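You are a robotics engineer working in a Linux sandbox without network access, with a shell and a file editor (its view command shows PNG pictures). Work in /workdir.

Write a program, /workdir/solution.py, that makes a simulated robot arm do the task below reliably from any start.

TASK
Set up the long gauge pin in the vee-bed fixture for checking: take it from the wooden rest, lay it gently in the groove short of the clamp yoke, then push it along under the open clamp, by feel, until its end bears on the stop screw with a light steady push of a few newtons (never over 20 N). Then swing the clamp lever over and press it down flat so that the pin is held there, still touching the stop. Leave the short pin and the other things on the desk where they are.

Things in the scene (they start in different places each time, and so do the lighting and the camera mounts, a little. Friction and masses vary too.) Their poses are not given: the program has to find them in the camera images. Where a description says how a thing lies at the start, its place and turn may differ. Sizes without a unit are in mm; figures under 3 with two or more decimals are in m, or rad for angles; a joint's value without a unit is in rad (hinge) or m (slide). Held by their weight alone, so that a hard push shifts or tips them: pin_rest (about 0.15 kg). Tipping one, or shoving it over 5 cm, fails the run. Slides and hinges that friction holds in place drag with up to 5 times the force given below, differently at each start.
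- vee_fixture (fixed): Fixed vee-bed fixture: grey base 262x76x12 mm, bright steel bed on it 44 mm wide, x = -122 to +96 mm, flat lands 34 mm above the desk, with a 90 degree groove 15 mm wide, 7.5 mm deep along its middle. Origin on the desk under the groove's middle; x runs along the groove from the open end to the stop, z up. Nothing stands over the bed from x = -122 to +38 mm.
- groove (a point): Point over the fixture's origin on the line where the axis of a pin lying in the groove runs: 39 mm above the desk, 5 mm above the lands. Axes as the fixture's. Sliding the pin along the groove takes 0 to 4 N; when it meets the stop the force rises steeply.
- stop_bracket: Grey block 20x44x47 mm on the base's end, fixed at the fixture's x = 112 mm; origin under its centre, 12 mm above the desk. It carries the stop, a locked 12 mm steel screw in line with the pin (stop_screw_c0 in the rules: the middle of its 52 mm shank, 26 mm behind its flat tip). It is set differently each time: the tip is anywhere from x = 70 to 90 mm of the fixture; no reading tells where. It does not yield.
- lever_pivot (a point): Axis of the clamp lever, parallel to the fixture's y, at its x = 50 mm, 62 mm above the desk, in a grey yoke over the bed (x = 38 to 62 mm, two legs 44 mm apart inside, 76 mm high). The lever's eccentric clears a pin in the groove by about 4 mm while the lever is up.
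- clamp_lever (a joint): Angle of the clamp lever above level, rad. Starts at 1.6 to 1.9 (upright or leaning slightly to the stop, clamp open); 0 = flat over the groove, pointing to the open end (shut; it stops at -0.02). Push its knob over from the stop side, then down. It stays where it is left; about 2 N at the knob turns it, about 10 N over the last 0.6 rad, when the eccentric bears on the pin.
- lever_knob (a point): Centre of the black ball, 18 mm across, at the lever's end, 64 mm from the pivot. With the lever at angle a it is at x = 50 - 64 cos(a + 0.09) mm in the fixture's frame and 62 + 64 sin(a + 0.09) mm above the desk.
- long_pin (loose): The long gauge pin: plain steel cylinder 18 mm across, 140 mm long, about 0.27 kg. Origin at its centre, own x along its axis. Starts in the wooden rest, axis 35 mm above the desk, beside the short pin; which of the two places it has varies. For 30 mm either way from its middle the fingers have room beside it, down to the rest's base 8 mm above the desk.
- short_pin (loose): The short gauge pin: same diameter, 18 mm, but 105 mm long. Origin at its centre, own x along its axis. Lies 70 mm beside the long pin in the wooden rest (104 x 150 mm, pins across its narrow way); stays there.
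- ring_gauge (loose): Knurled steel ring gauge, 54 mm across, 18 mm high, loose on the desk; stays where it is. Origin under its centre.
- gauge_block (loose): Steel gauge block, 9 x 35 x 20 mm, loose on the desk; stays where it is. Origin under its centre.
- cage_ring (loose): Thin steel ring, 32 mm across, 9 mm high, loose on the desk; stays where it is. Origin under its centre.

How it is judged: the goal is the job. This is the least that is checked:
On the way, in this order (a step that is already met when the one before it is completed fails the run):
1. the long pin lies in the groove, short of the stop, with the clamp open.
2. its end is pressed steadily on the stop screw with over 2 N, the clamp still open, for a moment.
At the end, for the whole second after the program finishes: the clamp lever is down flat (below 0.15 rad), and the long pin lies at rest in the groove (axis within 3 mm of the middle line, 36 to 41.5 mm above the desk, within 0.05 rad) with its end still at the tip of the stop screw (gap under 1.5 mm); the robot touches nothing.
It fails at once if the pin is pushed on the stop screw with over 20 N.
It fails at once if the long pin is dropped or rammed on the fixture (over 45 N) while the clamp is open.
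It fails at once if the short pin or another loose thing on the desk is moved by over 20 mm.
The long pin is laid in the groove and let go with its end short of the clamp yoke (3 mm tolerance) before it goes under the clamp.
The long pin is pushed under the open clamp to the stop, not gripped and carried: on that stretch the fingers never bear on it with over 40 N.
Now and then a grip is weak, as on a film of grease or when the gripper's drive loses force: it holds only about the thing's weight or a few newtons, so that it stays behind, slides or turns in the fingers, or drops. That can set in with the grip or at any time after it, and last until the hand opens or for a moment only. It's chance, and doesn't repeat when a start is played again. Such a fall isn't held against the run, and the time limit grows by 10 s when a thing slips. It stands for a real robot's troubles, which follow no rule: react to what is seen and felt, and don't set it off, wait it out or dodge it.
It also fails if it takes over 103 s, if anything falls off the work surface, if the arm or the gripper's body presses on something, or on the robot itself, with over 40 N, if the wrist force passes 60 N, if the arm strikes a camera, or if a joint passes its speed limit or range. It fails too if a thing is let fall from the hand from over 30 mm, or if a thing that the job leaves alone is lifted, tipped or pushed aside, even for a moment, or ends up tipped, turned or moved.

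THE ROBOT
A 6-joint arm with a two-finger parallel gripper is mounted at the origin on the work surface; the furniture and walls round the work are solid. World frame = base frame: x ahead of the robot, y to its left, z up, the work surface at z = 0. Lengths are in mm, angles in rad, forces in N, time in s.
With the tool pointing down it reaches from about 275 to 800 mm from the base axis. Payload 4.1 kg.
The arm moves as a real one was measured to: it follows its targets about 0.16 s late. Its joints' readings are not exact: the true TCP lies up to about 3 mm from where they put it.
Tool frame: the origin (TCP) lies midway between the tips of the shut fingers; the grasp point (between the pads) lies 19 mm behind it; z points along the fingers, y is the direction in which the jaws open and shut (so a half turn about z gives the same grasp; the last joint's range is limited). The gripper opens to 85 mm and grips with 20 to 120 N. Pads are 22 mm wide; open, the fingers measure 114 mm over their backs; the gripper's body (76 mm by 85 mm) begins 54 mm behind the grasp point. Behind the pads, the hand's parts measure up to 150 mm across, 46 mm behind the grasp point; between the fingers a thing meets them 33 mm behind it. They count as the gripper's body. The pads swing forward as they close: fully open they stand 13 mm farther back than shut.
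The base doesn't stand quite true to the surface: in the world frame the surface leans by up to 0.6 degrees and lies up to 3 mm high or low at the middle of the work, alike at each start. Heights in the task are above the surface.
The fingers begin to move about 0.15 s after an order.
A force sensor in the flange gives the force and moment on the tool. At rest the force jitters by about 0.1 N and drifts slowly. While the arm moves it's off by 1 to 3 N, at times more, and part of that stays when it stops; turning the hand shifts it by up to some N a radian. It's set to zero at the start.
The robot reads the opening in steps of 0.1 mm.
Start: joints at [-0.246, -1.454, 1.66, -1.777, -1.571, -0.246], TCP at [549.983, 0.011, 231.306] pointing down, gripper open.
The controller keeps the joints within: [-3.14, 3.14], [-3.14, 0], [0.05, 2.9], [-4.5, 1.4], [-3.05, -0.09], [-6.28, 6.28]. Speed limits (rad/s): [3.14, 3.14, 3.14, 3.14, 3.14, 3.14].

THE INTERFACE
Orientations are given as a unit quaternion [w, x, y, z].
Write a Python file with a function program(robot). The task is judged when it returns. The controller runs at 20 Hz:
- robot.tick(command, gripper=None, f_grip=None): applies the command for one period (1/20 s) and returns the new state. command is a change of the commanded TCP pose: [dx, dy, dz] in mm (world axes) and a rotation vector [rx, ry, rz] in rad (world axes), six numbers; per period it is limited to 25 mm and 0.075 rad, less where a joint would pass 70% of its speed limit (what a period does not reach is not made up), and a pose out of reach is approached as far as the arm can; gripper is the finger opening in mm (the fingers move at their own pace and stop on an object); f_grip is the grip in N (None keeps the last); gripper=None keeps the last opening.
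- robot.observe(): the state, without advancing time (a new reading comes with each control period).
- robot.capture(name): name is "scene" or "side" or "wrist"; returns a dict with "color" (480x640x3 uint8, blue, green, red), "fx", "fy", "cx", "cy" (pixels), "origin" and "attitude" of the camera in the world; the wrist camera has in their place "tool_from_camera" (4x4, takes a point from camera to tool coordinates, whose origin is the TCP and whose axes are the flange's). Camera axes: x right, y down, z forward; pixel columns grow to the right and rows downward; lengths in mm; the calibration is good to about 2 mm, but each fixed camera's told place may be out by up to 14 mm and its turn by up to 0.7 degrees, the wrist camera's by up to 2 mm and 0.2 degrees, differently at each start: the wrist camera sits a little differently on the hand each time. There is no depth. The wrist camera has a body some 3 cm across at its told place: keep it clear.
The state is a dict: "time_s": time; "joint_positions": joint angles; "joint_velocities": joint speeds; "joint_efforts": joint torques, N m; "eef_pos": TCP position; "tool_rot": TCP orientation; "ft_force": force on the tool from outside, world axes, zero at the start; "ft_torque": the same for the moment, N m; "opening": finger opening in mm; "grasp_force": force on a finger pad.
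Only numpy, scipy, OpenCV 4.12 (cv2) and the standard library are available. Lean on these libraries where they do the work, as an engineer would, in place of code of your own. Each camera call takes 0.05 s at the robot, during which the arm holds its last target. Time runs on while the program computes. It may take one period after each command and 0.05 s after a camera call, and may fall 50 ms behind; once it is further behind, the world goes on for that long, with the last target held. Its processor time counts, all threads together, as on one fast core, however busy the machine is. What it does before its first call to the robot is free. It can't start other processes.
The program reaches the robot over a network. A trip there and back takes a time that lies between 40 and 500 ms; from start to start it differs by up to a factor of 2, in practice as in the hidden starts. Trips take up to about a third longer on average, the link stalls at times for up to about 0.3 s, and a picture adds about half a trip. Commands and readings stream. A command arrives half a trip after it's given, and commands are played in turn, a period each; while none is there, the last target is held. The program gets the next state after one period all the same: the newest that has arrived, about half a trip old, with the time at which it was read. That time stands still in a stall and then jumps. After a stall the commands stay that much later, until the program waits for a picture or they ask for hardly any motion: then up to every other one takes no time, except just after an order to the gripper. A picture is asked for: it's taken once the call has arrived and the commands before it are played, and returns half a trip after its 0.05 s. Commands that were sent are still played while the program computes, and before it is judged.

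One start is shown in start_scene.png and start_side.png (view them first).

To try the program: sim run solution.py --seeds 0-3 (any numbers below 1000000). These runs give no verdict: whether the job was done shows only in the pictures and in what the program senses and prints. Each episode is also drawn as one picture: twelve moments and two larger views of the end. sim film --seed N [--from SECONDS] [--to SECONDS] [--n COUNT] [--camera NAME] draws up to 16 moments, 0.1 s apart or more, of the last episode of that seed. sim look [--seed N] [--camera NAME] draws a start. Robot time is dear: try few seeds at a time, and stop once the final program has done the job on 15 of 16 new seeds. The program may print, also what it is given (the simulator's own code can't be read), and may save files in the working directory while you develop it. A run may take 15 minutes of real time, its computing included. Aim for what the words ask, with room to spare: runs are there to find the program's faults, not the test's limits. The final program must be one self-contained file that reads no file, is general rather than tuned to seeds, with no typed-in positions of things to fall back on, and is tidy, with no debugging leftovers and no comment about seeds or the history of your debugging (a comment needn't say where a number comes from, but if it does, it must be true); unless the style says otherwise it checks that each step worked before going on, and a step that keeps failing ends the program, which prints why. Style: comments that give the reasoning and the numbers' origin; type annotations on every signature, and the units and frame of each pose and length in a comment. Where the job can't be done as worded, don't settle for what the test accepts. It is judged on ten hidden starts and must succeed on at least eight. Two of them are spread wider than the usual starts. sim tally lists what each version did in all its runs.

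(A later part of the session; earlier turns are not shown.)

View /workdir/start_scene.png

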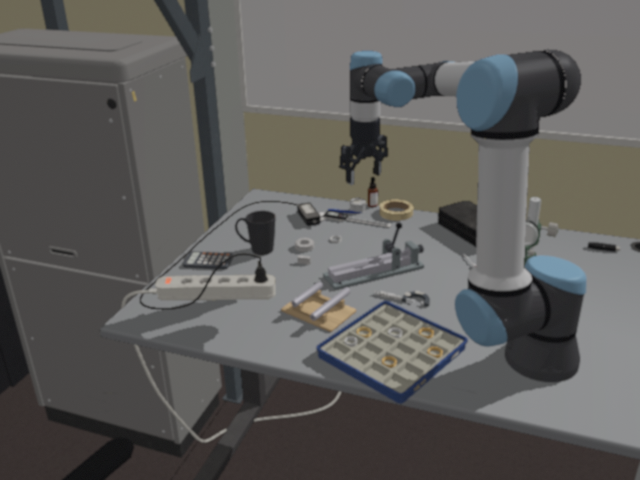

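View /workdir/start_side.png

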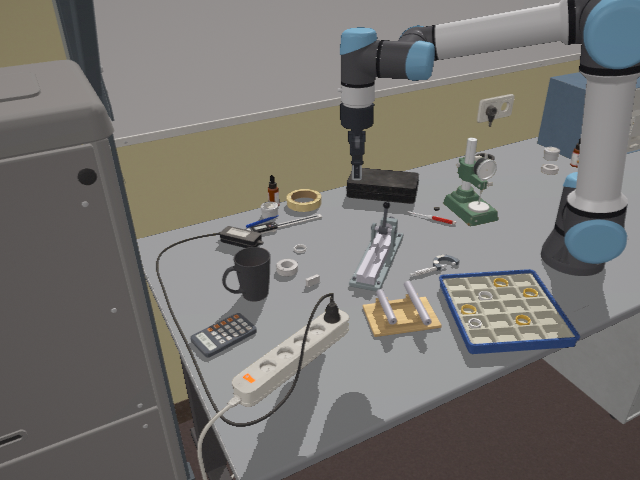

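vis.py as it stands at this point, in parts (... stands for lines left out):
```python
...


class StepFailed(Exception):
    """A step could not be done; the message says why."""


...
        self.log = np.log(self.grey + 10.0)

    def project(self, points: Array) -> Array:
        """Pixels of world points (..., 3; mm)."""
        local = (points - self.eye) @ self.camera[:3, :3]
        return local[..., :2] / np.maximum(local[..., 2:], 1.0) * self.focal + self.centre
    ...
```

```bash
cd /workdir; cat > solution.py <<'E'
"""Set the long gauge pin up in the vee-bed fixture: pick it, lay it, push it to the stop, clamp it.

Lengths are in mm, angles in rad, forces in N, times in s. A pose is a 4x4 matrix that takes points
from a thing's own frame to the world (the robot's base frame), unless its comment says otherwise.
  fixture frame: origin on the desk under the groove's middle, x towards the stop, z up
  rest frame:    origin on the desk under the rest's middle, x along the pins, z up
  pin frame:     origin at the pin's centre, x along its axis, z upwards
  tool frame:    origin at the TCP, z along the fingers, y across the jaws, x towards the camera

All looking is done with the wrist camera. The fixed cameras are too far off for a 15 mm groove, and
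a camera on the hand shares the arm's position error, which therefore cancels.
"""
from __future__ import annotations

from dataclasses import dataclass
from typing import Any, Callable

import cv2
import numpy as np
from scipy.optimize import least_squares
from scipy.spatial.transform import Rotation

Array = np.ndarray
Reading = dict[str, Any]

# ---- Sizes given in the task (mm; X and Z are in the fixture frame unless named REST) ----
PIN_RADIUS, LONG_PIN, SHORT_PIN = 9.0, 140.0, 105.0
REST_SIZE, REST_BASE_Z, REST_SLOT_Y, REST_AXIS_Z = (104.0, 150.0), 8.0, 35.0, 35.0
BASE_Z, LAND_Z, GROOVE_AXIS_Z = 12.0, 34.0, 39.0
BED_START_X, YOKE_X = -122.0, 38.0
STOP_MIN_X, STOP_MAX_X = 70.0, 90.0
PIVOT_X, PIVOT_Z = 50.0, 62.0
KNOB_ARM, KNOB_RADIUS = 64.0, 9.0
KNOB_LEAD = 0.09            # rad by which the knob stands above the lever's angle
PAD_HALF_WIDTH = 11.0       # along tool x
FULL_OPENING = 85.0
PERIOD = 0.05               # s

# ---- Sizes measured in wrist pictures ----
# Sockets of the four base bolts (mm, fixture frame).
BOLTS = np.array([[x, y, 17.0] for x in (-113.0, 113.0) for y in (-30.0, 30.0)])
# Front corner of a fully open fingertip (mm, tool frame), averaged over many camera mountings.
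OPEN_TIP_X, OPEN_TIP_Z = 9.85, -14.15
# Outline of the open hand (pixels), with room for the play of the camera's mount.
HAND_OUTLINE = np.array([[0, 400], [50, 355], [140, 340], [190, 290], [240, 290], [240, 375], [265, 400],
                         [425, 400], [437, 375], [437, 290], [487, 290], [540, 340], [640, 360],
                         [640, 480], [0, 480]], np.int32)

# ---- Measured by pressing the fingers on the fixture: force per mm of commanded overlap ----
STIFFNESS_ALONG = 9.0       # N/mm along the groove; downwards it is about 25 N/mm

# ---- The plan ----
# The fingertips must stay above the lands, which are only 5 mm below the laid pin's axis.
GRIP_DEPTH = 3.5            # mm of fingertip below the pin's axis
GRIP_FORCE = 35.0           # N; ample for a pin of 2.7 N
NARROW_OPENING = 36.0       # mm; 9 mm of room each side of the pin, well clear of the short one
LAY_X = -39.0               # the laid pin's centre (fixture frame): 7 mm short of the yoke, all on the bed
PUSH_Z = LAND_Z + 2.5       # pushing fingertips: clear of the lands and below the pin's axis
STOP_PUSH = 5.0             # N on the stop, midway in ratio between the 2 N wanted and the 20 N allowed
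LOOK_Z = 135.0              # least TCP height over the desk for pictures: open tips then clear the knob
CARRY_Z = 62.0              # carried pin's axis over the desk: its underside clears the short pin by 9 mm
CLEAR_Z = 150.0             # TCP height at which shut fingertips clear the upright knob (135 mm)
MAX_PICKS = 4


class StepFailed(Exception):
    """A step could not be done; the message says why."""


class PinLost(Exception):
    """The pin is not where the hand should have put it, and must be looked for again."""


# ======================================== Geometry ========================================

def pose(position: Any, yaw: float = 0.0, pitch: float = 0.0, roll: float = 0.0) -> Array:
    """Pose from a position (mm) and z-y-x Euler angles (rad)."""
    matrix = np.eye(4)
    matrix[:3, :3] = Rotation.from_euler("ZYX", [yaw, pitch, roll]).as_matrix()
    matrix[:3, 3] = position
    return matrix


def apply(frame: Array, points: Any) -> Array:
    """Take points (..., 3; mm) from a frame to the world."""
    return np.asarray(points, float) @ frame[:3, :3].T + frame[:3, 3]


def local(frame: Array, points: Any) -> Array:
    """Take world points (..., 3; mm) into a frame."""
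    return (np.asarray(points, float) - frame[:3, 3]) @ frame[:3, :3]


def apply_each(frames: Array, points: Array) -> Array:
    """Points (..., 3; mm) of one model at each of n poses, in the world: (n, ..., 3)."""
    flat = points.reshape(-1, 3) @ frames[:, :3, :3].transpose(0, 2, 1) + frames[:, None, :3, 3]
    return flat.reshape(len(frames), *points.shape)


def yaw_of(frame: Array) -> float:
    """Heading (rad) of a frame's x axis in the world's x-y plane."""
    return float(np.arctan2(frame[1, 0], frame[0, 0]))


def unit(vectors: Array) -> Array:
    """Vectors (..., n) scaled to length one."""
    return vectors / np.maximum(np.linalg.norm(vectors, axis=-1, keepdims=True), 1e-9)


def along(centre: Array, axis: Array) -> Array:
    """Pin pose from its centre (world, mm) and the unit vector of its axis."""
    return pose(centre, np.arctan2(axis[1], axis[0]), -np.arcsin(axis[2]))


def blend(start: Array, goal: Array, share: float) -> Array:
    """The pose a share (0..1) of the straight way from start to goal."""
    turn = Rotation.from_matrix(goal[:3, :3] @ start[:3, :3].T).as_rotvec()
    between = start + share * (goal - start)
    between[:3, :3] = Rotation.from_rotvec(share * turn).as_matrix() @ start[:3, :3]
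    return between


def shifted(frame: Array, offset: Any) -> Array:
    """A pose moved by an offset (mm, world axes)."""
    return pose(offset) @ frame


def hand_at(frame: Array, point: Any) -> Array:
    """Tool pose with the TCP at a point (mm) of a frame, fingers straight down, camera towards its x."""
    return pose(apply(frame, point), yaw_of(frame), 0.0, np.pi)


def cut(start: Any, end: Any, count: int) -> Array:
    """A straight edge as `count` pieces: (count, 2 ends, coordinates)."""
    points = np.linspace(np.asarray(start, float), np.asarray(end, float), count + 1)
    return np.stack([points[:-1], points[1:]], 1)


def knob_centre(angle: Any) -> Array:
    """Centre of the knob (mm, fixture frame) at one or more lever angles (rad)."""
    turn = np.asarray(angle) + KNOB_LEAD
    return np.stack([PIVOT_X - KNOB_ARM * np.cos(turn), 0.0 * turn, PIVOT_Z + KNOB_ARM * np.sin(turn)], -1)


# ================================== Pictures and model fitting ==================================

def sample(image: Array, pixels: Array) -> Array:
    """Bilinear read of a one-channel image at pixels (..., 2); zero outside it."""
    flat = pixels.reshape(-1, 2).astype(np.float32)
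    # cv2.remap takes under 32767 entries a side, so the list is folded into rows.
    grid = np.vstack([flat, np.zeros((-len(flat) % 512, 2), np.float32)]).reshape(-1, 512, 2)
    return cv2.remap(image, grid, None, cv2.INTER_LINEAR).ravel()[:len(flat)].reshape(pixels.shape[:-1])


class View:
    """A wrist picture taken with the hand open, and the camera's pose at the time."""

    def __init__(self, shot: Reading, camera: Array) -> None:
        self.camera = camera
        self.eye = camera[:3, 3]
        self.focal = np.array([shot["fx"], shot["fy"]])
        self.centre = np.array([shot["cx"], shot["cy"]])
        blue, green, red = cv2.split(cv2.GaussianBlur(shot["color"].astype(np.float32), (0, 0), 0.7))
        self.grey = (blue + green + red) / 3.0
        # A shadow scales all channels alike: steps keep their size in the logarithm, and red
        # against blue hardly changes. The 10 grey levels damp the noise of dark pixels.
        self.log = np.log(self.grey + 10.0)
        self.warmth = (red - blue) / (red + blue + 10.0)
        self.free = np.zeros_like(self.grey)     # 1 where neither the hand nor the border interferes
        self.free[4:-4, 4:-4] = 1.0
        cv2.fillPoly(self.free, [HAND_OUTLINE], 0.0)

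    def project(self, points: Array) -> Array:
        """Pixels of world points (..., 3; mm)."""
        seen = local(self.camera, points)
        return seen[..., :2] / np.maximum(seen[..., 2:], 1.0) * self.focal + self.centre

    def on_plane(self, pixels: Array, height: Any) -> Array:
        """World points (mm) where the rays of pixels (..., 2) reach the world height z (mm)."""
        flat = (pixels - self.centre) / self.focal
        rays = np.concatenate([flat, np.ones_like(flat[..., :1])], -1) @ self.camera[:3, :3].T
        return self.eye + rays * (height - self.eye[2]) / rays[..., 2:]

    def scale(self, height: float) -> float:
        """Pixels per mm below the camera at the world height z (mm)."""
        return float(self.focal[0] / (self.eye[2] - height))

    def typical(self, image: Array) -> float:
        """Median of one of the maps: the bare desk's value, since the desk fills most of a view."""
        return float(np.median(image[::4, ::4][self.free[::4, ::4] > 0]))

    def dark_spots(self) -> Array:
        """Map that peaks on round dark spots the size of a bolt's socket. It is the lesser curvature
        of the log picture, which is about zero along edges and lines."""
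        sigma = 1.9 * self.scale(BOLTS[0, 2])
        smooth = cv2.GaussianBlur(self.log, (0, 0), sigma)
        xx, yy, xy = (cv2.Sobel(smooth, cv2.CV_32F, *order) / 4.0 for order in ((2, 0), (0, 2), (1, 1)))
        return np.maximum((xx + yy) / 2.0 - np.hypot((xx - yy) / 2.0, xy), 0.0) * sigma ** 2 * self.free


@dataclass
class Marks:
    """Features found in one view: each ties a point of a model to a line in the picture."""
    index: Array    # which of the model's points
    pixel: Array    # where it was seen
    normal: Array   # the direction in which that place is known
    weight: Array   # 0..1, by contrast


def saturate(strength: Array, half: float) -> Array:
    """0..1, with 0.5 at `half`, so that a faint feature in shade counts nearly as much as a hard one."""
    return strength ** 2 / (strength ** 2 + half ** 2)


def edge_slopes(view: View, pieces: Array, offsets: Array) -> tuple[Array, Array, Array, Array, Array]:
    """Slopes across short edge pieces (..., 2 ends, 3; world, mm), at offsets (pixels) to their left.

    Returns the relative slope of brightness and the slope of warmth (per pixel, averaged along each
    piece), each piece's middle and leftward normal in the picture, and whether it is in sight."""
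    ends = view.project(pieces)
    span, middle = ends[..., 1, :] - ends[..., 0, :], ends.mean(-2)
    normal = unit(np.stack([span[..., 1], -span[..., 0]], -1))
    line = middle[..., None, :] + np.linspace(-0.45, 0.45, 7)[:, None] * span[..., None, :]
    steps = np.append(offsets - 0.75, offsets + 0.75)
    pixels = line[..., None, :, :] + steps[:, None, None] * normal[..., None, None, :]
    grey, warmth = sample(view.grey, pixels).mean(-1), sample(view.warmth, pixels).mean(-1)
    count = len(offsets)
    bright = (grey[..., count:] - grey[..., :count]) / 1.5 / (grey.mean(-1, keepdims=True) + 10.0)
    warm = (warmth[..., count:] - warmth[..., :count]) / 1.5
    return bright, warm, middle, normal, sample(view.free, ends).min(-1) > 0.99


def find_edges(view: View, pieces: Array, signed: Any, reach: float) -> Marks:
    """The strongest edge within `reach` pixels of each piece (n, 2, 3; world, mm), nearer ones
    preferred. A `signed` piece must be brighter on its left; the others take any change."""
    offsets = np.arange(-reach, reach + 0.01, 0.5)
    bright, warm, middle, normal, seen = edge_slopes(view, pieces, offsets)
    # Where steel lies over wood the colour edge is the true one; brightness has the shadows too.
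    coloured = np.abs(warm).max(1, keepdims=True) > 0.02
    strength = np.where(np.reshape(signed, (-1, 1)), np.maximum(bright, 0.0),
                        np.hypot(np.where(coloured, 0.0, bright), 2.0 * warm))
    inner = strength[:, 1:-1]
    peaks = (inner >= strength[:, :-2]) & (inner > strength[:, 2:])
    best = np.argmax(peaks * inner * np.exp(-(offsets[1:-1] / reach) ** 2), 1)
    index = np.flatnonzero(seen & peaks.any(1))
    before, top, after = (strength[index, best[index] + k] for k in range(3))
    shift = offsets[best[index] + 1] + 0.25 * (before - after) / (before - 2.0 * top + after - 1e-9)
    return Marks(index, middle[index] + shift[:, None] * normal[index], normal[index], saturate(top, 0.015))


def fit_pose(start: Array, spread: Any, views: list[View], points: Callable[[Array, View], Array],
             measure: Callable[[Array, View, float], Marks], reaches: tuple[float, ...]) -> tuple[Array, float]:
    """Fit a model's pose to the views, finding its features anew within each reach (pixels).

    `spread` is the likely error of `start` in its own frame (x, y, z in mm; yaw, pitch, roll in rad).
    Returns the pose and its support: the summed weight of the features within a pixel of it."""
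    def candidate(values: Array) -> Array:
        change = values * spread
        return start @ pose(change[:3], *change[3:])

    def misses(values: Array) -> Array:
        frame = candidate(values)
        return np.concatenate([((view.project(points(frame, view)[m.index]) - m.pixel) * m.normal).sum(1)
                               for view, m in zip(views, marks)])

    def residuals(values: Array) -> Array:
        # Cauchy loss on the features alone (taken as good to 0.4 pixel), plain squares on the prior.
        miss = misses(values)
        robust = np.sign(miss) * tolerance * np.sqrt(np.log1p((miss / tolerance) ** 2))
        return np.append(robust * np.sqrt(weight) / 0.4, values)

    solution = np.zeros(6)
    for reach in reaches:
        marks = [measure(candidate(solution), view, reach) for view in views]
        weight = np.concatenate([m.weight for m in marks])
        tolerance = reach / 4.0
        solution = least_squares(residuals, solution, method="lm", max_nfev=60, xtol=1e-3, ftol=1e-3).x
    return candidate(solution), float(weight[np.abs(misses(solution)) < 1.0].sum())


def measure_mount(shot: Reading, opening: float) -> Array | None:
    """Shift (mm, tool frame) of the camera from its told place, from where the open fingertips
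    appear; None if they do not stand out. The told place may be 2 mm out, too much for the grip."""
    view = View(shot, np.asarray(shot["tool_from_camera"], float))
    view.free[:] = 1.0
    x, y, z = OPEN_TIP_X, opening / 2.0, OPEN_TIP_Z
    # The inner and the front edge of each tip, run so that the brighter desk is on their left.
    pieces = np.concatenate([cut([-5, y, z], [9, y, z], 2), cut([x, y + 1.5, z], [x, y + 5.5, z], 1),
                             cut([9, -y, z], [-5, -y, z], 2), cut([x, -y - 5.5, z], [x, -y - 1.5, z], 1)])
    tips, support = fit_pose(np.eye(4), [2.0, 2.0, 2.0, 1e-5, 1e-5, 1e-5], [view],
                             lambda frame, _: apply(frame, pieces.mean(1)),
                             lambda frame, _, reach: find_edges(view, apply(frame, pieces), True, reach),
                             (9.0, 4.0, 2.5))
    return -tips[:3, 3] if support > len(pieces) - 0.5 else None


# ======================================== The fixture ========================================

# Edge pieces (mm, fixture frame) short of the yoke: the two bright lands, run with the land on
# their left, then the long sides of the base.
LAND_PIECES = np.concatenate([
    piece for right, left in ((-22.0, -7.5), (7.5, 22.0)) for piece in (
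        cut([-120, right, LAND_Z], [24, right, LAND_Z], 9), cut([24, left, LAND_Z], [-120, left, LAND_Z], 9),
        cut([BED_START_X, left - 2, LAND_Z], [BED_START_X, right + 2, LAND_Z], 1))])
BASE_PIECES = np.concatenate([cut([-125, y, BASE_Z], [25, y, BASE_Z], 5) for y in (-38.0, 38.0)])


def fit_fixture(start: Array, views: list[View], reaches: tuple[float, ...]) -> tuple[Array, float]:
    """Refine the fixture's pose on its edges and bolts. Returns the pose and its support."""
    pieces = np.concatenate([LAND_PIECES, BASE_PIECES])
    is_land = np.arange(len(pieces)) < len(LAND_PIECES)
    model = np.vstack([pieces.mean(1), BOLTS])
    spot_maps = {view: view.dark_spots() for view in views}

    def measure(frame: Array, view: View, reach: float) -> Marks:
        edges = find_edges(view, apply(frame, pieces), is_land, reach)
        # The base's rim is rounded and lined by its own shadow, so it counts for little.
        edges.weight[~is_land[edges.index]] *= 0.15
        steps = np.arange(-reach - 1.0, reach + 1.01, 0.5)
        window = view.project(apply(frame, BOLTS))[:, None] + np.stack(np.meshgrid(steps, steps), -1).reshape(-1, 2)
        spots = sample(spot_maps[view], window)
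        core = np.maximum(spots - 0.7 * spots.max(1, keepdims=True), 0.0) + 1e-9
        pixel = (window * core[..., None]).sum(1) / core.sum(1, keepdims=True)
        weight = saturate(spots.max(1), 0.03)
        index = len(pieces) + np.arange(len(BOLTS))
        # A bolt is known in both picture directions, so it makes two marks.
        return Marks(np.concatenate([edges.index, index, index]), np.vstack([edges.pixel, pixel, pixel]),
                     np.vstack([edges.normal, np.repeat(np.eye(2), len(BOLTS), 0)]),
                     np.concatenate([edges.weight, weight, weight]))

    # The desk lies within 3 mm and 0.6 degrees of the world's z = 0.
    return fit_pose(start, [10.0, 10.0, 4.0, 0.1, 0.007, 0.007], views,
                    lambda frame, _: apply(frame, model), measure, reaches)


def bolt_pair_guesses(view: View, spots: Array) -> Array:
    """Fixture poses (n, 4, 4), one for each pair of dark spots that is spaced like two of the bolts."""
    rows, columns = np.nonzero((spots == cv2.dilate(spots, np.ones((7, 7)))) & (spots > 0.015))
    strongest = np.argsort(-spots[rows, columns])[:70]
    found = view.on_plane(np.stack([columns, rows], 1)[strongest].astype(float), BOLTS[0, 2])
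    gaps = found[None] - found[:, None]
    guesses = []
    for first, second in ((0, 1), (0, 2), (1, 3), (0, 3), (1, 2)):
        span = BOLTS[second] - BOLTS[first]
        length = np.linalg.norm(span)
        i, j = np.nonzero(np.abs(np.linalg.norm(gaps, axis=-1) - length) < 1.5 + 0.02 * length)
        yaws = np.arctan2(gaps[i, j, 1], gaps[i, j, 0]) - np.arctan2(span[1], span[0])
        frames = np.tile(np.eye(4), (len(yaws), 1, 1))
        frames[:, :3, :3] = Rotation.from_rotvec(np.outer(yaws, [0.0, 0.0, 1.0])).as_matrix()
        frames[:, :3, 3] = (found[i] + found[j]) / 2.0 - frames[:, :3, :3] @ (BOLTS[first] + span / 2.0)
        guesses.append(frames)
    return np.concatenate(guesses)


def search_fixture(views: list[View]) -> Array | None:
    """Rough pose of the fixture, at any place and heading; None if nothing fits.

    The search starts from the bolts because they alone keep their contrast in the arm's shadow."""
    spot_maps = [view.dark_spots() for view in views]
    frames = np.concatenate([bolt_pair_guesses(view, spots) for view, spots in zip(views, spot_maps)])
    if len(frames) == 0:
        return None
    # The bolts fit either way round; the dark knob (at 1.6 to 1.9 rad) and eccentric mark the stop end.
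    lever = np.vstack([knob_centre(np.linspace(1.6, 1.9, 4)), [[PIVOT_X, 0.0, PIVOT_Z + 8.0]]])
    score = np.zeros(len(frames))
    for view, spots in zip(views, spot_maps):
        bolts = sample(cv2.dilate(spots, np.ones((7, 7))), view.project(apply_each(frames, BOLTS)))
        shade = np.clip(view.typical(view.log) - view.log, 0.0, 1.0) * view.free
        dark = sample(shade, view.project(apply_each(frames, lever)))
        bright, _, _, _, seen = edge_slopes(view, apply_each(frames, LAND_PIECES[::2]), np.array([-1.0, 1.0]))
        lands = seen * saturate(np.maximum(bright, 0.0).max(-1), 0.015)
        score += saturate(bolts, 0.03).sum(1) + dark[:, :-1].max(1) + dark[:, -1] + 6.0 * lands.mean(1)
    fits = [(*fit_fixture(frames[k], views, (5.0, 2.5)), score[k]) for k in np.argsort(-score)[:3]]
    fixture, support, _ = max(fits, key=lambda fit: fit[1] / 8.0 + fit[2])
    # One clear view of the fixture gives a support of about 40, one in deep shade about 27.
    return fixture if support > 25.0 else None


def lever_angle(view: View, fixture: Array) -> float:
    """The lever's angle (rad): where on its arc a dark disc the size of the knob stands out most."""
    angles = np.arange(-0.05, 1.95, 0.01)
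    centres = apply(fixture, knob_centre(angles))
    sight = unit(centres - view.eye)
    across = unit(np.cross(sight, fixture[:3, 0]))
    turns = np.linspace(0.0, 2.0 * np.pi, 24, endpoint=False)[:, None]
    ring = np.cos(turns) * across[:, None] + np.sin(turns) * np.cross(sight, across)[:, None]
    inside, outside = (sample(view.log, view.project(centres[:, None] + (KNOB_RADIUS + step) * ring))
                       for step in (-1.0, 1.0))
    return float(angles[np.argmax(np.clip(outside - inside, -0.3, 0.3).mean(1))])


# ==================================== The rest and the pins ====================================

SIDE_PIECES = 10    # per side of a pin; its outline ends with two pieces for each end, -x first


def pin_outline(centre: Array, axis: Array, length: float, eye: Array) -> Array:
    """Outline of pins (centre, unit axis: ..., 3; world, mm) seen from `eye`, as edge pieces
    (..., 2 * SIDE_PIECES + 4, 2, 3)."""
    centre, axis = centre[..., None, None, :], axis[..., None, None, :]
    ahead = ((eye - centre) * axis).sum(-1, keepdims=True)
    towards = eye - centre - ahead * axis
    sine = PIN_RADIUS / np.linalg.norm(towards, axis=-1, keepdims=True)
    up = unit(towards)
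    left = np.cross(up, axis)
    stations = cut([3.0 - length / 2], [length / 2 - 3.0], SIDE_PIECES)
    parts = [centre + stations * axis + PIN_RADIUS * (sine * up + side * np.sqrt(1.0 - sine ** 2) * left)
             for side in (-1.0, 1.0)]
    turns = np.array([[-0.8, -0.05], [0.05, 0.8]])[..., None]
    for end in (-1.0, 1.0):
        # An end's outline is the near half of its rim, or the far half where the end face shows.
        # The rim is drawn in a little for the chamfer.
        half = np.where(end * ahead > length / 2, -1.0, 1.0)
        parts.append(centre + end * (length / 2 - 0.3) * axis
                     + (PIN_RADIUS - 1.0) * (half * np.cos(turns) * up + np.sin(turns) * left))
    return np.concatenate(parts, -3)


def pin_evidence(views: list[View], centres: Array, axes: Array, length: float = LONG_PIN) -> Array:
    """How well the views show a pin at each guess (n, 3; world, mm): up to 1 for its sides and up
    to 1 for its ends, which count only together, since that is what tells a pin's length."""
    total, count = 0.0, 0.0
    for view in views:
        bright, warm, _, _, seen = edge_slopes(view, pin_outline(centres, axes, length, view.eye), np.array([-0.7, 0.7]))
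        total = total + seen * saturate(np.hypot(bright, 2.0 * warm).max(-1), 0.02)
        count = count + seen
    mean = total / (count + 0.3)
    return mean[:, :-4].mean(1) + np.sqrt(mean[:, -4:-2].mean(1) * mean[:, -2:].mean(1))


def fit_pin(start: Array, spread: Any, views: list[View], length: float = LONG_PIN,
            reaches: tuple[float, ...] = (5.0, 3.0, 2.0)) -> tuple[Array, float]:
    """Refine a pin's pose on its outline. Returns the pose and the share of the outline that fits."""
    def outline(frame: Array, view: View) -> Array:
        return pin_outline(frame[:3, 3], frame[:3, 0], length, view.eye)

    pin, support = fit_pose(start, spread, views, lambda frame, view: outline(frame, view).mean(1),
                            lambda frame, view, reach: find_edges(view, outline(frame, view), False, reach), reaches)
    return pin, support / (len(views) * (2 * SIDE_PIECES + 4))


def search_rest(views: list[View], desk_z: float) -> tuple[Array, float]:
    """Pose of the wooden rest on a desk at world height desk_z (mm), from its colour, and how far
    (mm, roughly) its outline is from the given rectangle: under 15 when it is wholly in sight."""
    best, least = np.eye(4), np.inf
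    for view in views:
        # The wood is about 0.3 warmer than the desk, whatever the colour of the light.
        wood = (view.warmth - view.typical(view.warmth) > 0.12) & (view.free > 0) & (view.grey > 30)
        # Closing by more than a pin's width joins the parts that the pins cut apart.
        size = int(30.0 * view.scale(desk_z + REST_AXIS_Z)) | 1
        joined = cv2.morphologyEx(cv2.morphologyEx(wood.astype(np.uint8), cv2.MORPH_OPEN, np.ones((3, 3))),
                                  cv2.MORPH_CLOSE, cv2.getStructuringElement(cv2.MORPH_ELLIPSE, (size, size)))
        for contour in cv2.findContours(joined, cv2.RETR_EXTERNAL, cv2.CHAIN_APPROX_SIMPLE)[0]:
            outline = view.on_plane(contour[:, 0].astype(float), desk_z + REST_BASE_Z)[:, :2].astype(np.float32)
            (x, y), (width, depth), degrees = cv2.minAreaRect(outline)
            if width > depth:
                width, depth, degrees = depth, width, degrees + 90.0
            hollow = 1.0 - cv2.contourArea(outline) / max(width * depth, 1.0)
            misfit = abs(width - REST_SIZE[0]) + abs(depth - REST_SIZE[1]) + 100.0 * hollow
            if misfit < least:
                best, least = pose([x, y, desk_z], np.radians(degrees)), misfit
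    return best, least


def search_slots(rest: Array, views: list[View]) -> tuple[Array, Array, float]:
    """Poses of the long and the short pin in the rest, and the evidence by which this way round
    beats the other (about 1 when all four ends are clear)."""
    slides = np.arange(-20.0, 20.1, 1.0)
    scores, poses = np.zeros((2, 2)), np.zeros((2, 2, 4, 4))     # by slot, then long or short
    for slot, side in enumerate((-REST_SLOT_Y, REST_SLOT_Y)):
        # The sides of the middle 80 mm are the same for both pins, so they give the line first.
        line, _ = fit_pin(rest @ pose([0.0, side, REST_AXIS_Z]), [1e-3, 5.0, 2.0, 0.05, 1e-3, 1e-3], views,
                          80.0, (8.0, 4.0, 2.0))
        centres = line[:3, 3] + np.outer(slides, line[:3, 0])
        for kind, length in enumerate((LONG_PIN, SHORT_PIN)):
            evidence = pin_evidence(views, centres, np.broadcast_to(line[:3, 0], centres.shape), length)
            scores[slot, kind] = evidence.max()
            poses[slot, kind] = along(centres[evidence.argmax()], line[:3, 0])
    lead = scores[0, 0] + scores[1, 1] - scores[1, 0] - scores[0, 1]
    slot = 0 if lead > 0 else 1
    return poses[slot, 0], poses[1 - slot, 1], abs(lead)


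def search_fallen_pin(now: View, before: View, desk_z: float) -> Array | None:
    """Rough pose of the long pin wherever it has come to lie, from two pictures taken at the same
    place before it was picked and after it fell; None if no pin has appeared."""
    change = np.maximum(np.abs(now.log - now.typical(now.log) - before.log + before.typical(before.log)),
                        2.0 * np.abs(now.warmth - before.warmth))
    changed = cv2.dilate((cv2.GaussianBlur(change, (0, 0), 1.2) > 0.05) * now.free, np.ones((5, 5)))
    # The maps are stretched so that the line detector also takes the faint edges of grey on grey.
    images = [np.clip((now.log - 3.6) * 130.0, 0, 255), np.clip(now.warmth * 400.0 + 80.0, 0, 255)]
    found = [cv2.createLineSegmentDetector().detect(image.astype(np.uint8))[0] for image in images]
    lines = np.concatenate([np.zeros((0, 1, 4))] + [each for each in found if each is not None]).reshape(-1, 2, 2)
    lengths = np.linalg.norm(lines[:, 1] - lines[:, 0], axis=1)
    lengths[sample(changed, np.linspace(lines[:, 0], lines[:, 1], 9, axis=1)).mean(1) < 0.7] = 0.0
    best, most = None, 0.0
    for k in np.argsort(-lengths)[:10]:
        if lengths[k] < 20.0 * now.scale(desk_z):
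            break
        # The line is one side of the pin, which lies on the desk, in a groove or between the two.
        for height in (PIN_RADIUS, 23.0, REST_AXIS_Z + 2.0):
            start, end = now.on_plane(lines[k], desk_z + height)
            axis, slack = unit(end - start), max(LONG_PIN - np.linalg.norm(end - start), 0.0) / 2.0 + 4.0
            sideways = PIN_RADIUS * unit(np.cross(axis, start - now.eye))
            slides = (start + end) / 2.0 + np.outer(np.arange(-slack, slack, 2.0), axis)
            centres = np.vstack([slides + sideways, slides - sideways])
            axes = np.broadcast_to(axis, centres.shape)
            # What was there before (the bed, the short pin, a ruler) is not the fallen pin.
            gain = pin_evidence([now], centres, axes) - 0.5 * pin_evidence([before], centres, axes)
            if gain.max() > most:
                best, most = along(centres[gain.argmax()], axis), gain.max()
    return best if most > 0.4 else None


def search_pin_heights(pin: Array, first: View, views: list[View], desk_z: float) -> Array:
    """Pose of a pin that only the `first` view has placed: each end may lie anywhere on its ray,
    and the other views say where. It may lean on something, so the ends are searched apart."""
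    pixels = first.project(apply(pin, [[-LONG_PIN / 2, 0, 0], [LONG_PIN / 2, 0, 0]]))
    heights = desk_z + np.arange(6.0, 60.0, 2.0)[:, None]
    rear, front = (first.on_plane(pixel, heights) for pixel in pixels)
    centres = ((rear[:, None] + front[None]) / 2.0).reshape(-1, 3)
    axes = unit(front[None] - rear[:, None]).reshape(-1, 3)
    best = np.argmax(pin_evidence(views, centres, axes))
    # Sliding it along its axis takes up the first view's error at the ends.
    centres = centres[best] + np.outer(np.arange(-10.0, 10.1, 1.0), axes[best])
    return along(centres[np.argmax(pin_evidence(views, centres, np.broadcast_to(axes[best], centres.shape)))], axes[best])


# ========================================= The arm =========================================

class Arm:
    """Moves the robot through tool poses (world), and keeps the commanded pose and newest reading."""

    def __init__(self, robot: Any) -> None:
        self.robot = robot
        self.state: Reading = robot.observe()
        self.target = self.measured()
        self.holding = False                    # while set, every period checks that the pin is there
        self.mount_shifts: list[Array] = []     # estimates of the camera's shift (mm, tool frame)

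    def measured(self) -> Array:
        """The tool pose of the newest reading."""
        tool = pose(self.state["eef_pos"])
        tool[:3, :3] = Rotation.from_quat(self.state["tool_rot"], scalar_first=True).as_matrix()
        return tool

    def step(self, goal: Array | None = None, opening: float | None = None, grip: float | None = None) -> None:
        """One period towards a nearby tool pose, or holding still; opening in mm, grip in N."""
        goal = self.target if goal is None else goal
        turn = Rotation.from_matrix(goal[:3, :3] @ self.target[:3, :3].T).as_rotvec()
        command = np.append(goal[:3, 3] - self.target[:3, 3], turn)
        self.state = self.robot.tick(command.tolist(), gripper=opening, f_grip=grip)
        self.target = goal.copy()
        # On the pin the fingers read 15 to 18 mm, as the pads give; without it they shut.
        if self.holding and self.state["opening"] < 12.0:
            raise PinLost("it slipped out of the fingers")

    def follow(self, path: Callable[[float], Array], seconds: float) -> None:
        """Run along a path of tool poses (over 0..1), speeding up and slowing down smoothly."""
        for phase in np.linspace(0.0, np.pi, int(np.ceil(seconds / PERIOD)) + 1)[1:]:
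            self.step(path((1.0 - np.cos(phase)) / 2.0))

    def move(self, goal: Array, speed: float = 320.0) -> None:
        """Go straight to a tool pose, peaking at `speed` (mm/s), 1.3 rad/s and 1.2 m/s2. That stays
        under the controller's limits, so no part of a command is lost."""
        start = self.target
        distance = np.linalg.norm(goal[:3, 3] - start[:3, 3])
        turn = Rotation.from_matrix(goal[:3, :3] @ start[:3, :3].T).magnitude()
        seconds = max(np.pi / 2 * distance / speed, np.pi / 2 * turn / 1.3, np.pi * np.sqrt(distance / 2400.0), PERIOD)
        self.follow(lambda share: blend(start, goal, share), seconds)

    def hold(self, seconds: float) -> Array:
        """Stand still for a time; returns the mean wrist force (N, world axes)."""
        forces = []
        for _ in range(round(seconds / PERIOD)):
            self.step()
            forces.append(self.state["ft_force"])
        return np.mean(forces, 0)

    def settle(self) -> None:
        """Wait until the readings show the arm at rest on its target (the pin's weight sags it 0.3 mm)."""
        for _ in range(round(3.0 / PERIOD)):
            self.step()
            if (np.linalg.norm(self.state["eef_pos"] - self.target[:3, 3]) < 0.6
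                    and np.abs(self.state["joint_velocities"]).max() < 0.004):
                return
        raise StepFailed(f"the arm does not reach {np.round(self.target[:3, 3])} mm: blocked or out of reach")

    def tare(self) -> Array:
        """Wrist force (N, world axes) at rest. Its offset changes as the hand turns and travels, so
        it is read anew before each contact."""
        self.settle()
        return self.hold(0.2)

    def fingers(self, opening: float, grip: float) -> None:
        """Order an opening (mm) and a grip (N), and wait until the fingers have got there or stopped."""
        start = self.state["opening"]
        self.step(None, opening, grip)
        history = []
        for _ in range(round(2.5 / PERIOD)):
            self.step()
            now = self.state["opening"]
            history = history if history and history[-1][0] == self.state["time_s"] else history + [(self.state["time_s"], now)]
            stopped = len(history) > 4 and abs(now - history[-5][1]) < 0.25 and abs(now - start) > 2.0
            if abs(now - opening) < 1.0 or stopped:
                return

    def feel(self, goal: Array, zero: Array, limit: float, lead: float, trace: list[float] | None = None) -> bool:
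        """Advance straight towards a tool pose until the force against the motion, less `zero`,
        passes `limit` (N). Returns whether it did; the forces on the way are added to `trace`.

        A contact shows only 0.4 s or more after it was commanded, and later when the link stalls.
        So the command never runs more than `lead` (mm) ahead of the newest reading: the force cannot
        pass lead times stiffness however late that comes, and the speed adapts to the link."""
        start = self.target
        distance = np.linalg.norm(goal[:3, 3] - start[:3, 3])
        direction = unit(goal[:3, 3] - start[:3, 3])
        # Sag and a not yet finished move both leave the arm off its target; only the sag stays.
        sag = np.clip((self.state["eef_pos"] - start[:3, 3]) @ direction, 0.0, 0.3)
        sent, deadline = 0.0, self.state["time_s"] + 3.0 + 1.5 * distance / lead
        while self.state["time_s"] < deadline:
            reached = (self.state["eef_pos"] - start[:3, 3]) @ direction - sag
            force = -(self.state["ft_force"] - zero) @ direction
            if trace is not None:
                trace.append(force)
            if force > limit:
                # Take back most of the lead, which would otherwise still build up as force.
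                self.step(shifted(start, min(reached + 0.15, sent) * direction))
                return True
            if sent >= distance and reached > distance - 0.7 * lead:
                return False
            sent = max(sent, min(sent + lead * PERIOD / 0.3, reached + lead, distance))
            self.step(shifted(start, sent * direction))
        raise StepFailed("the arm makes no headway although it feels no contact")

    def look(self, goal: Array | None = None) -> View:
        """Take a wrist picture with the hand open, after moving to a tool pose if one is given."""
        if goal is not None:
            self.step(None, FULL_OPENING)
            self.move(goal)
        self.settle()
        shot = self.robot.capture("wrist")
        self.state = self.robot.observe()
        # A fingertip over something dark can mislead one estimate, hence the median of five.
        if len(self.mount_shifts) < 5 and (shift := measure_mount(shot, self.state["opening"])) is not None:
            self.mount_shifts.append(shift)
        shift = np.median(self.mount_shifts, 0) if self.mount_shifts else np.zeros(3)
        return View(shot, self.measured() @ shifted(np.asarray(shot["tool_from_camera"], float), shift))


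# ========================================= The job =========================================

class Job:
    """The steps of the job, and the poses (world) found on the way."""

    def __init__(self, robot: Any) -> None:
        self.arm = Arm(robot)
        self.overviews: list[tuple[Array, View]] = []   # tool poses and pictures of the untouched desk
        self.fixture = np.eye(4)
        self.rest = np.eye(4)
        self.short_pin = np.eye(4)

    def say(self, text: str) -> None:
        """Print a line of progress."""
        print(f"{self.arm.state['time_s']:5.1f} s  {text}")

    @property
    def desk_z(self) -> float:
        """World height of the desk (mm), as measured at the fixture."""
        return float(self.fixture[2, 3])

    def tcp_in_fixture(self) -> Array:
        """The measured TCP (mm, fixture frame)."""
        return local(self.fixture, self.arm.state["eef_pos"])

    def facing_stop(self, frame: Array) -> Array:
        """Of a pin's or the rest's two equal poses, the one whose x is nearer the fixture's, so that
        the hand turns least and the camera ends up on the stop's side."""
        return frame if frame[:3, 0] @ self.fixture[:3, 0] >= 0 else frame @ pose(np.zeros(3), np.pi)

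    def over(self, frame: Array, back: float, inward: float, height: float) -> Array:
        """Tool pose for a picture of a thing: the TCP `back` (mm) behind its origin and `inward` (mm)
        to its side nearer the robot, at a height (mm) over the desk."""
        side = -1.0 if frame[:2, 1] @ frame[:2, 3] > 0 else 1.0
        return hand_at(pose([*frame[:2, 3], self.desk_z], yaw_of(frame)), [-back, side * inward, height])

    def rise(self, height: float) -> None:
        """Go straight up to a height (mm) over the desk, if the hand is lower."""
        gap = self.desk_z + height - self.arm.target[2, 3]
        if gap > 0:
            self.arm.move(shifted(self.arm.target, [0.0, 0.0, gap]))

    # ---- Finding things ----

    def survey(self) -> None:
        """Find the fixture and the rest roughly. From 120 mm above the start the camera sees about
        0.8 by 0.4 m of desk; it looks to each side as well if that is not enough."""
        start = self.arm.target
        views = [self.arm.look()]
        for side in (0.0, 170.0, -170.0):
            place = shifted(start, [-40.0, side, 120.0])
            views.append(self.arm.look(place))
            self.overviews.append((place, views[-1]))
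            fixture = search_fixture(views)
            if fixture is not None:
                self.fixture = fixture
                rest, misfit = search_rest(views, self.desk_z)
                if misfit < 30.0:
                    self.rest = self.facing_stop(rest)
                    return
        raise StepFailed(f"the {'fixture' if fixture is None else 'wooden rest'} is not in sight")

    def measure_fixture(self) -> None:
        """Measure the fixture closely, with the hand turned as it will be for the work. Pictures from
        both sides give its height, and move the arm's shadow so that every part is lit in some."""
        views = [self.arm.look(self.over(self.fixture, *place))
                 for place in ((10.0, -50.0, 170.0), (40.0, 50.0, 150.0), (60.0, 0.0, LOOK_Z))]
        self.fixture, support = fit_fixture(self.fixture, views, (6.0, 3.0, 2.0))
        # Three clear views give a support of about 120.
        if support < 40.0:
            raise StepFailed(f"close pictures do not confirm the fixture (support {support:.0f})")
        self.say(f"fixture at {np.round(self.fixture[:3, 3], 1)} mm, heading {yaw_of(self.fixture):.3f} rad "
                 f"(support {support:.0f})")

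    def find_pin_in_rest(self) -> Array:
        """Pose of the long pin in the rest, told from the short one by its ends."""
        views = [self.arm.look(self.over(self.rest, 30.0, 85.0, 160.0))]
        overviews = [view for _, view in self.overviews]
        self.rest = self.facing_stop(search_rest(views + overviews, self.desk_z)[0])
        pin = search_slots(self.rest, views + overviews)[0]
        for place in ((25.0, -20.0, LOOK_Z), (0.0, 25.0, LOOK_Z), (50.0, 60.0, 180.0)):
            views.append(self.arm.look(self.over(pin, *place)))
            if len(views) < 3:
                continue
            pin, self.short_pin, lead = search_slots(self.rest, views + overviews)
            # In the rest it lies parallel to the desk.
            pin, share = fit_pin(pin, [5.0, 5.0, 4.0, 0.05, 0.007, 1e-3], views)
            if lead > 0.15 and share > 0.45:
                self.say(f"long pin at {np.round(pin[:3, 3], 1)} mm (outline {share:.0%}, lead {lead:.2f})")
                return pin
        raise StepFailed(f"the long pin cannot be made out in the rest (outline {share:.0%}, lead {lead:.2f})")

    def find_pin_again(self, last: Array) -> Array:
        """Pose of the long pin after it was lost; `last` is the pose at which it last lay."""
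        spread = [5.0, 5.0, 4.0, 0.05, 0.05, 1e-3]
        self.arm.step(None, NARROW_OPENING)
        near = np.linalg.norm(self.arm.target[:2, 3] - last[:2, 3]) < 40.0
        self.rise(LOOK_Z)
        if near:
            # Lost where it was gripped, it has most likely dropped back into its place.
            views = [self.arm.look(self.over(last, *place)) for place in ((25.0, 70.0, LOOK_Z), (10.0, 0.0, LOOK_Z))]
            centres = last[:3, 3] + np.outer(np.arange(-25.0, 25.1, 1.0), last[:3, 0])
            evidence = pin_evidence(views, centres, np.broadcast_to(last[:3, 0], centres.shape))
            pin, share = fit_pin(along(centres[evidence.argmax()], last[:3, 0]), spread, views)
            if share > 0.6:
                self.say(f"the pin still lies at {np.round(pin[:3, 3], 1)} mm (outline {share:.0%})")
                return pin
        # A second round is for a pin that was still rolling.
        for place, before in self.overviews * 2:
            now = self.arm.look(place)
            rough = search_fallen_pin(now, before, self.desk_z)
            if rough is None:
                continue
            rough = self.facing_stop(rough)
            views = [self.arm.look(self.over(rough, *spot)) for spot in ((35.0, 65.0, 150.0), (20.0, -20.0, LOOK_Z))]
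            pin, share = fit_pin(search_pin_heights(rough, now, views, self.desk_z), spread, views)
            if share > 0.45:
                self.say(f"the pin has fallen to {np.round(pin[:3, 3], 1)} mm (outline {share:.0%})")
                return pin
        raise StepFailed("the fallen pin cannot be found")

    # ---- Picking and laying ----

    def room_below(self, points: Array) -> float:
        """Least height (mm) of world points (n, 3) over the desk, the fixture, the rest and the short pin."""
        # Boxes as (frame, middle x, half length, half width, top), in mm of that frame. The rest's
        # rails and notches are taken from pictures, as one box as high as the pins' axes.
        boxes = [(self.fixture, 0.0, np.inf, np.inf, 0.0), (self.fixture, 0.0, 131.0, 38.0, BASE_Z),
                 (self.fixture, -13.0, 109.0, 22.0, LAND_Z), (self.fixture, 90.0, 54.0, 34.0, 135.0),
                 (self.rest, 0.0, REST_SIZE[0] / 2, REST_SIZE[1] / 2, REST_BASE_Z),
                 (self.rest, -35.0, 6.0, 50.0, REST_AXIS_Z), (self.rest, 35.0, 6.0, 50.0, REST_AXIS_Z),
                 (self.short_pin, 0.0, SHORT_PIN / 2 + 2.0, PIN_RADIUS + 2.0, PIN_RADIUS)]
        room = np.inf
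        for frame, middle, half_length, half_width, top in boxes:
            x, y, z = local(frame, points).T
            inside = (np.abs(x - middle) < half_length + 1.0) & (np.abs(y) < half_width + 1.0)
            room = min(room, np.min(z[inside] - top, initial=np.inf))
        return room

    def choose_grip(self, pin: Array) -> float:
        """Where along the pin (mm, pin frame) both fingers have room, as near its balance as can be."""
        reach = NARROW_OPENING / 2 + 8.0     # to the back of a fingertip
        for offset in sorted(np.arange(-35.0, 35.1, 5.0), key=abs):
            tips = [[offset + x, side * y, -GRIP_DEPTH] for x in np.linspace(-PAD_HALF_WIDTH, PAD_HALF_WIDTH, 5)
                    for y in np.linspace(PIN_RADIUS, reach, 4) for side in (-1.0, 1.0)]
            if self.room_below(apply(pin, tips)) > 0.0:
                return float(offset)
        raise StepFailed("the pin lies where the fingers have no room beside it")

    def pick(self, pin: Array, offset: float, trusted: bool) -> None:
        """Grip the pin `offset` (mm) ahead of its centre and lift it clear. Where its surroundings are
        not `trusted`, as after a fall, the fingers go down beside it by feel."""
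        arm = self.arm
        # A slope under 0.03 rad is noise or the desk's lean, which the groove shares.
        pitch = -np.arcsin(pin[2, 0])
        grip = pose(apply(pin, [offset, 0.0, -GRIP_DEPTH]), yaw_of(pin), pitch if abs(pitch) > 0.03 else 0.0, np.pi)
        arm.step(None, NARROW_OPENING, GRIP_FORCE)
        arm.move(grip @ pose([0.0, 0.0, -45.0]))
        if trusted:
            arm.move(grip, 100.0)
        else:
            arm.move(grip @ pose([0.0, 0.0, -7.0]), 100.0)
            if arm.feel(grip, arm.tare(), 5.0, 1.2) and np.linalg.norm(arm.state["eef_pos"] - grip[:3, 3]) > 2.0:
                raise PinLost("the fingers met something beside it")
        empty = arm.tare()
        arm.fingers(0.0, GRIP_FORCE)
        arm.holding = True
        arm.move(shifted(arm.target, [0.0, 0.0, 10.0]), 50.0)
        weight = (empty - arm.tare())[2]
        self.say(f"lifted: opening {arm.state['opening']:.1f} mm, grip {arm.state['grasp_force']:.0f} N, "
                 f"weight {weight:.1f} N")
        if arm.state["grasp_force"] < 0.5 * GRIP_FORCE:
            # Still in the fingers but hardly held: put it back rather than carry it like that.
            arm.feel(grip, empty, 3.0, 1.2)
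            raise PinLost("the grip is weak")

    def carry(self, offset: float) -> None:
        """Carry the pin, held `offset` (mm) ahead of its centre, to above its place in the groove."""
        arm = self.arm
        here = self.tcp_in_fixture()
        # From beyond the open end the way is low and free. From elsewhere it leads over the lever.
        low = here[0] - offset < LAY_X - 20.0
        height = (CARRY_Z if low else CLEAR_Z + PIN_RADIUS) - GRIP_DEPTH
        # A sloping pin's low end hangs below the fingers until the hand is level again.
        self.rise(max(height + LONG_PIN / 2 * abs(arm.target[2, 0]), here[2]))
        start, goal = arm.target, hand_at(self.fixture, [LAY_X + offset, 0.0, height])
        # The path curves so as to come in along the groove, turned to it before the bed begins.
        corner = apply(self.fixture, [(here[0] + LAY_X + offset) / 2.0 - 20.0, 0.0, height]) if low else goal[:3, 3]

        def path(share: float) -> Array:
            tool = blend(start, goal, np.sin(np.pi / 2 * share))
            tool[:3, 3] = (1 - share) ** 2 * start[:3, 3] + 2 * share * (1 - share) * corner + share ** 2 * goal[:3, 3]
            return tool

        length = np.linalg.norm(corner - start[:3, 3]) + np.linalg.norm(goal[:3, 3] - corner)
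        turn = Rotation.from_matrix(goal[:3, :3] @ start[:3, :3].T).magnitude()
        arm.follow(path, max(length / 150.0, turn / 0.6, 0.8))

    def lay(self, offset: float) -> None:
        """Lower the held pin until the groove bears it, and let go."""
        arm, x, seated = self.arm, LAY_X + offset, GROOVE_AXIS_Z - GRIP_DEPTH
        # A pin that has crept to the very fingertips touches up to 4 mm early, so feeling starts above that.
        arm.move(hand_at(self.fixture, [x, 0.0, seated + 5.5]), 80.0)
        zero = arm.tare()
        # At 25 N/mm these leads bound the force to 25 N and 13 N. The firmer first stage lets a pin
        # that has turned in the fingers be turned back by the end that touches first.
        touched = (arm.feel(hand_at(self.fixture, [x, 0.0, seated + 1.2]), zero, 9.0, 1.0)
                   or arm.feel(hand_at(self.fixture, [x, 0.0, seated - 4.0]), zero, 3.5, 0.5))
        if not touched:
            raise StepFailed("the groove is not felt where it was seen")
        early = self.tcp_in_fixture()[2] - seated
        arm.hold(0.2)
        arm.holding = False
        arm.fingers(NARROW_OPENING, GRIP_FORCE)
        self.say(f"let go of the pin; it touched {early:+.1f} mm from the planned height")
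        # On the lands and not in the groove it would have touched 4 mm early.
        if early > 2.5:
            raise PinLost("it touched down too early to be surely in the groove")

    def lies_in_groove(self, pin: Array) -> bool:
        """Whether a pin pose is in the groove, on the bed and short of the yoke, ready to be pushed."""
        rear, front = local(self.fixture, apply(pin, [[-LONG_PIN / 2, 0, 0], [LONG_PIN / 2, 0, 0]]))
        on_line = all(abs(end[1]) < 2.0 and abs(end[2] - GROOVE_AXIS_Z) < 2.5 for end in (rear, front))
        return on_line and rear[0] > BED_START_X and front[0] < YOKE_X

    # ---- Pushing and clamping ----

    def get_behind(self, rear_x: float) -> Array:
        """Lower the shut fingers 5 mm behind the pin's rear end, which is at rear_x (mm, fixture
        frame). Returns the wrist force there at rest (N, world axes)."""
        arm, x, top = self.arm, rear_x - PAD_HALF_WIDTH - 5.0, GROOVE_AXIS_Z + PIN_RADIUS
        self.rise(top + 14.0)
        # The hand moves on while the fingers shut; by the time they do, the tips are above the pin.
        arm.hold(0.15)
        arm.step(None, 0.0, 60.0)
        arm.move(hand_at(self.fixture, [x, 0.0, top + 12.0]))
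        arm.move(hand_at(self.fixture, [x, 0.0, top + 1.5]), 80.0)
        arm.fingers(0.0, 60.0)
        if arm.feel(hand_at(self.fixture, [x, 0.0, top - 2.5]), arm.tare(), 4.0, 1.2):
            self.rise(top + 14.0)
            raise PinLost("the fingers came down on something behind its place")
        arm.move(hand_at(self.fixture, [x, 0.0, PUSH_Z]), 40.0)
        return arm.tare()

    def push_to_stop(self, zero: Array) -> float:
        """Push the pin's rear end until its front bears steadily on the stop. `zero` is the wrist
        force at rest (N, world axes). Returns the x of the stop's tip (mm, fixture frame)."""
        arm, forward = self.arm, self.fixture[:3, 0]
        reach = PAD_HALF_WIDTH + LONG_PIN     # from the TCP to the pin's front end

        def front_at(x: float) -> Array:
            return hand_at(self.fixture, [x - reach, 0.0, PUSH_Z])

        # Briskly to 3 mm before the nearest place the stop can be; sliding takes 4 N at most.
        trace: list[float] = []
        if arm.feel(front_at(STOP_MIN_X - 3.0), zero, 9.0, 3.5, trace):
            raise StepFailed("the pin jams before it is under the clamp")
        drag = float(np.clip(np.median(trace[-20:]), 0.0, 5.0))
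        arm.settle()
        for _ in range(4):
            # With this lead the force on the stop is bounded to about 10 N, whatever is felt.
            if not arm.feel(front_at(STOP_MAX_X + 4.0), zero, drag + 2.0, 1.1 + drag / STIFFNESS_ALONG):
                raise StepFailed("no stop is felt: the pin is not in front of the fingers")
            met = self.tcp_in_fixture()[0]
            # Trim the push. If the fingers advance instead of the force rising, it was only a rough spot.
            for _ in range(5):
                arm.hold(0.55)
                push = -(arm.hold(0.25) - zero) @ forward - drag
                if abs(push - STOP_PUSH) < 1.5 or self.tcp_in_fixture()[0] > met + 0.8:
                    break
                arm.step(shifted(arm.target, np.clip((STOP_PUSH - push) / STIFFNESS_ALONG, -0.5, 0.4) * forward))
            push = -(arm.hold(0.8) - zero) @ forward - drag
            if push > 3.0:
                stop_x = self.tcp_in_fixture()[0] + reach
                self.say(f"the pin bears on the stop at x = {stop_x:.1f} mm with {push:.1f} N (sliding took {drag:.1f} N)")
                arm.move(shifted(arm.target, -6.0 * forward), 30.0)
                return stop_x
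        raise StepFailed("the push on the stop does not become steady")

    def on_knob(self, angle: float) -> Array:
        """Tool pose at which the shut fingertips bear on the knob with the lever at `angle` (rad).

        Their leading edge keeps to about one spot of the ball as it turns, so nothing has to slide:
        first the side of the fingers pushes, then the edge, and at the end the flat tips press down."""
        raised = 1.15 * (1.6 - angle)       # rad of the contact above the ball's equator, on the stop side
        arc = np.clip(raised, 0.0, np.pi / 2)
        edge = KNOB_RADIUS * np.array([np.cos(arc) - max(raised - arc, 0.0), 0.0, np.sin(arc) + min(raised, 0.0)])
        return hand_at(self.fixture, knob_centre(angle) + edge + [PAD_HALF_WIDTH, 0.0, 0.0])

    def swing_lever(self, angle: float) -> None:
        """Swing the lever from `angle` (rad) or a little less down to flat, and lift the hand off it."""
        arm = self.arm
        start = self.on_knob(angle + 0.12)
        self.rise(CLEAR_Z)
        arm.step(None, 0.0, 60.0)
        arm.move(shifted(start, [0.0, 0.0, self.desk_z + CLEAR_Z - start[2, 3]]))
        arm.move(start, 120.0)
        zero = arm.tare()
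        now, peak = angle + 0.12, 0.0
        # It ends at 0 rad, 1.3 mm of knob travel above the hard stop; the arm gives about as much.
        while now > 0.0:
            force = np.linalg.norm(arm.state["ft_force"] - zero)
            peak = max(peak, force)
            if force > 42.0:
                break
            # Slower where the eccentric bears, and slower still as the force nears its limit.
            rate = np.interp(now, [0.0, 0.2, 0.6, 0.9], [0.08, 0.3, 0.4, 0.8]) * np.interp(force, [22.0, 36.0], [1.0, 0.15])
            now = max(now - rate * PERIOD, 0.0)
            arm.step(self.on_knob(now))
        arm.hold(0.6)
        self.say(f"lever pressed to {now:.2f} rad with up to {peak:.0f} N")
        self.rise(CLEAR_Z if now > 0.6 else LOOK_Z)

    def clamp(self, stop_x: float) -> None:
        """Shut the clamp, and check in a picture that it is flat and the pin is still at the stop,
        whose tip is at stop_x (mm, fixture frame)."""
        angle = 1.9
        for _ in range(3):
            self.swing_lever(angle)
            # From the side, because from above the knob's last travel is along the line of sight.
            view = self.arm.look(self.over(self.fixture, 40.0, 50.0, max(LOOK_Z, self.arm.target[2, 3] - self.desk_z)))
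            angle = lever_angle(view, self.fixture)
            if angle < 0.1:
                break
        else:
            raise StepFailed(f"the lever stays at {angle:.2f} rad")
        centre = apply(self.fixture, [stop_x - LONG_PIN / 2, 0.0, GROOVE_AXIS_Z])
        rear = pin_outline(centre, self.fixture[:3, 0], LONG_PIN, view.eye)[-4:-2]
        marks = find_edges(view, rear, False, 6.0)
        if marks.weight.sum() < 1.0:
            self.say(f"the lever is down at {angle:.2f} rad; the pin's end is too faint to check")
            return
        seen = local(self.fixture, view.on_plane(marks.pixel, rear[marks.index].mean(1)[:, 2:]))
        gap = np.mean(local(self.fixture, rear[marks.index].mean(1))[:, 0] - seen[:, 0])
        self.say(f"the lever is down at {angle:.2f} rad; the pin's end is seen {gap:+.1f} mm behind where it was felt")

    def run(self) -> None:
        """Do the whole job."""
        self.survey()
        self.measure_fixture()
        pin = self.find_pin_in_rest()
        for attempt in range(MAX_PICKS):
            try:
                if not self.lies_in_groove(pin):
                    in_rest = attempt == 0
                    offset = 0.0 if in_rest else self.choose_grip(pin)
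                    self.pick(pin, offset, in_rest)
                    self.carry(offset)
                    pin = self.fixture @ pose([LAY_X, 0.0, GROOVE_AXIS_Z])
                    self.lay(offset)
                zero = self.get_behind(local(self.fixture, pin[:3, 3])[0] - LONG_PIN / 2)
                break
            except PinLost as reason:
                self.arm.holding = False
                self.say(f"looking for the pin again: {reason}")
                pin = self.find_pin_again(pin)
        else:
            raise StepFailed(f"the pin is not in the groove after {MAX_PICKS} tries")
        self.clamp(self.push_to_stop(zero))
        self.say("done")


def program(robot: Any) -> None:
    """Entry point: do the job, or stop where it fails and print why."""
    job = Job(robot)
    try:
        job.run()
    except StepFailed as reason:
        job.say(f"stopped: {reason}")
E
cat > devtail.py <<'E'

# ---- dev wrapper: records everything, optionally forces a drop ----
import pickle,os
_prog=program
class Rec:
    def __init__(s,r): s.r=r; s.log=[]; s.shots=[]; s.hook=None
    def observe(s): return s.r.observe()
    def tick(s,c,gripper=None,f_grip=None):
        if s.hook: gripper,f_grip=s.hook(s,gripper,f_grip)
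        st=s.r.tick(c,gripper=gripper,f_grip=f_grip); s.log.append((c,gripper,st)); return st
    def capture(s,n):
        c=s.r.capture(n); s.shots.append((c,s.r.observe())); return c
def program(robot):
    R=Rec(robot); job=Job(R); R.job=job; R.hook=globals().get('HOOK')
    try: job.run()
    except StepFailed as e: job.say(f'stopped: {e}')
    finally:
        name=f'data/r{int(abs(job.fixture[0,3])*10)}_{int(abs(job.fixture[1,3])*10)}_{len(R.log)}.pkl'; print(name)
        pickle.dump(dict(log=R.log,shots=R.shots,F=job.fixture,rest=job.rest,short=job.short_pin,ms=job.arm.mount_shifts),open(name,'wb'))
E
cat solution.py devtail.py > dev.py; sim run dev.py --seeds 2-5
```

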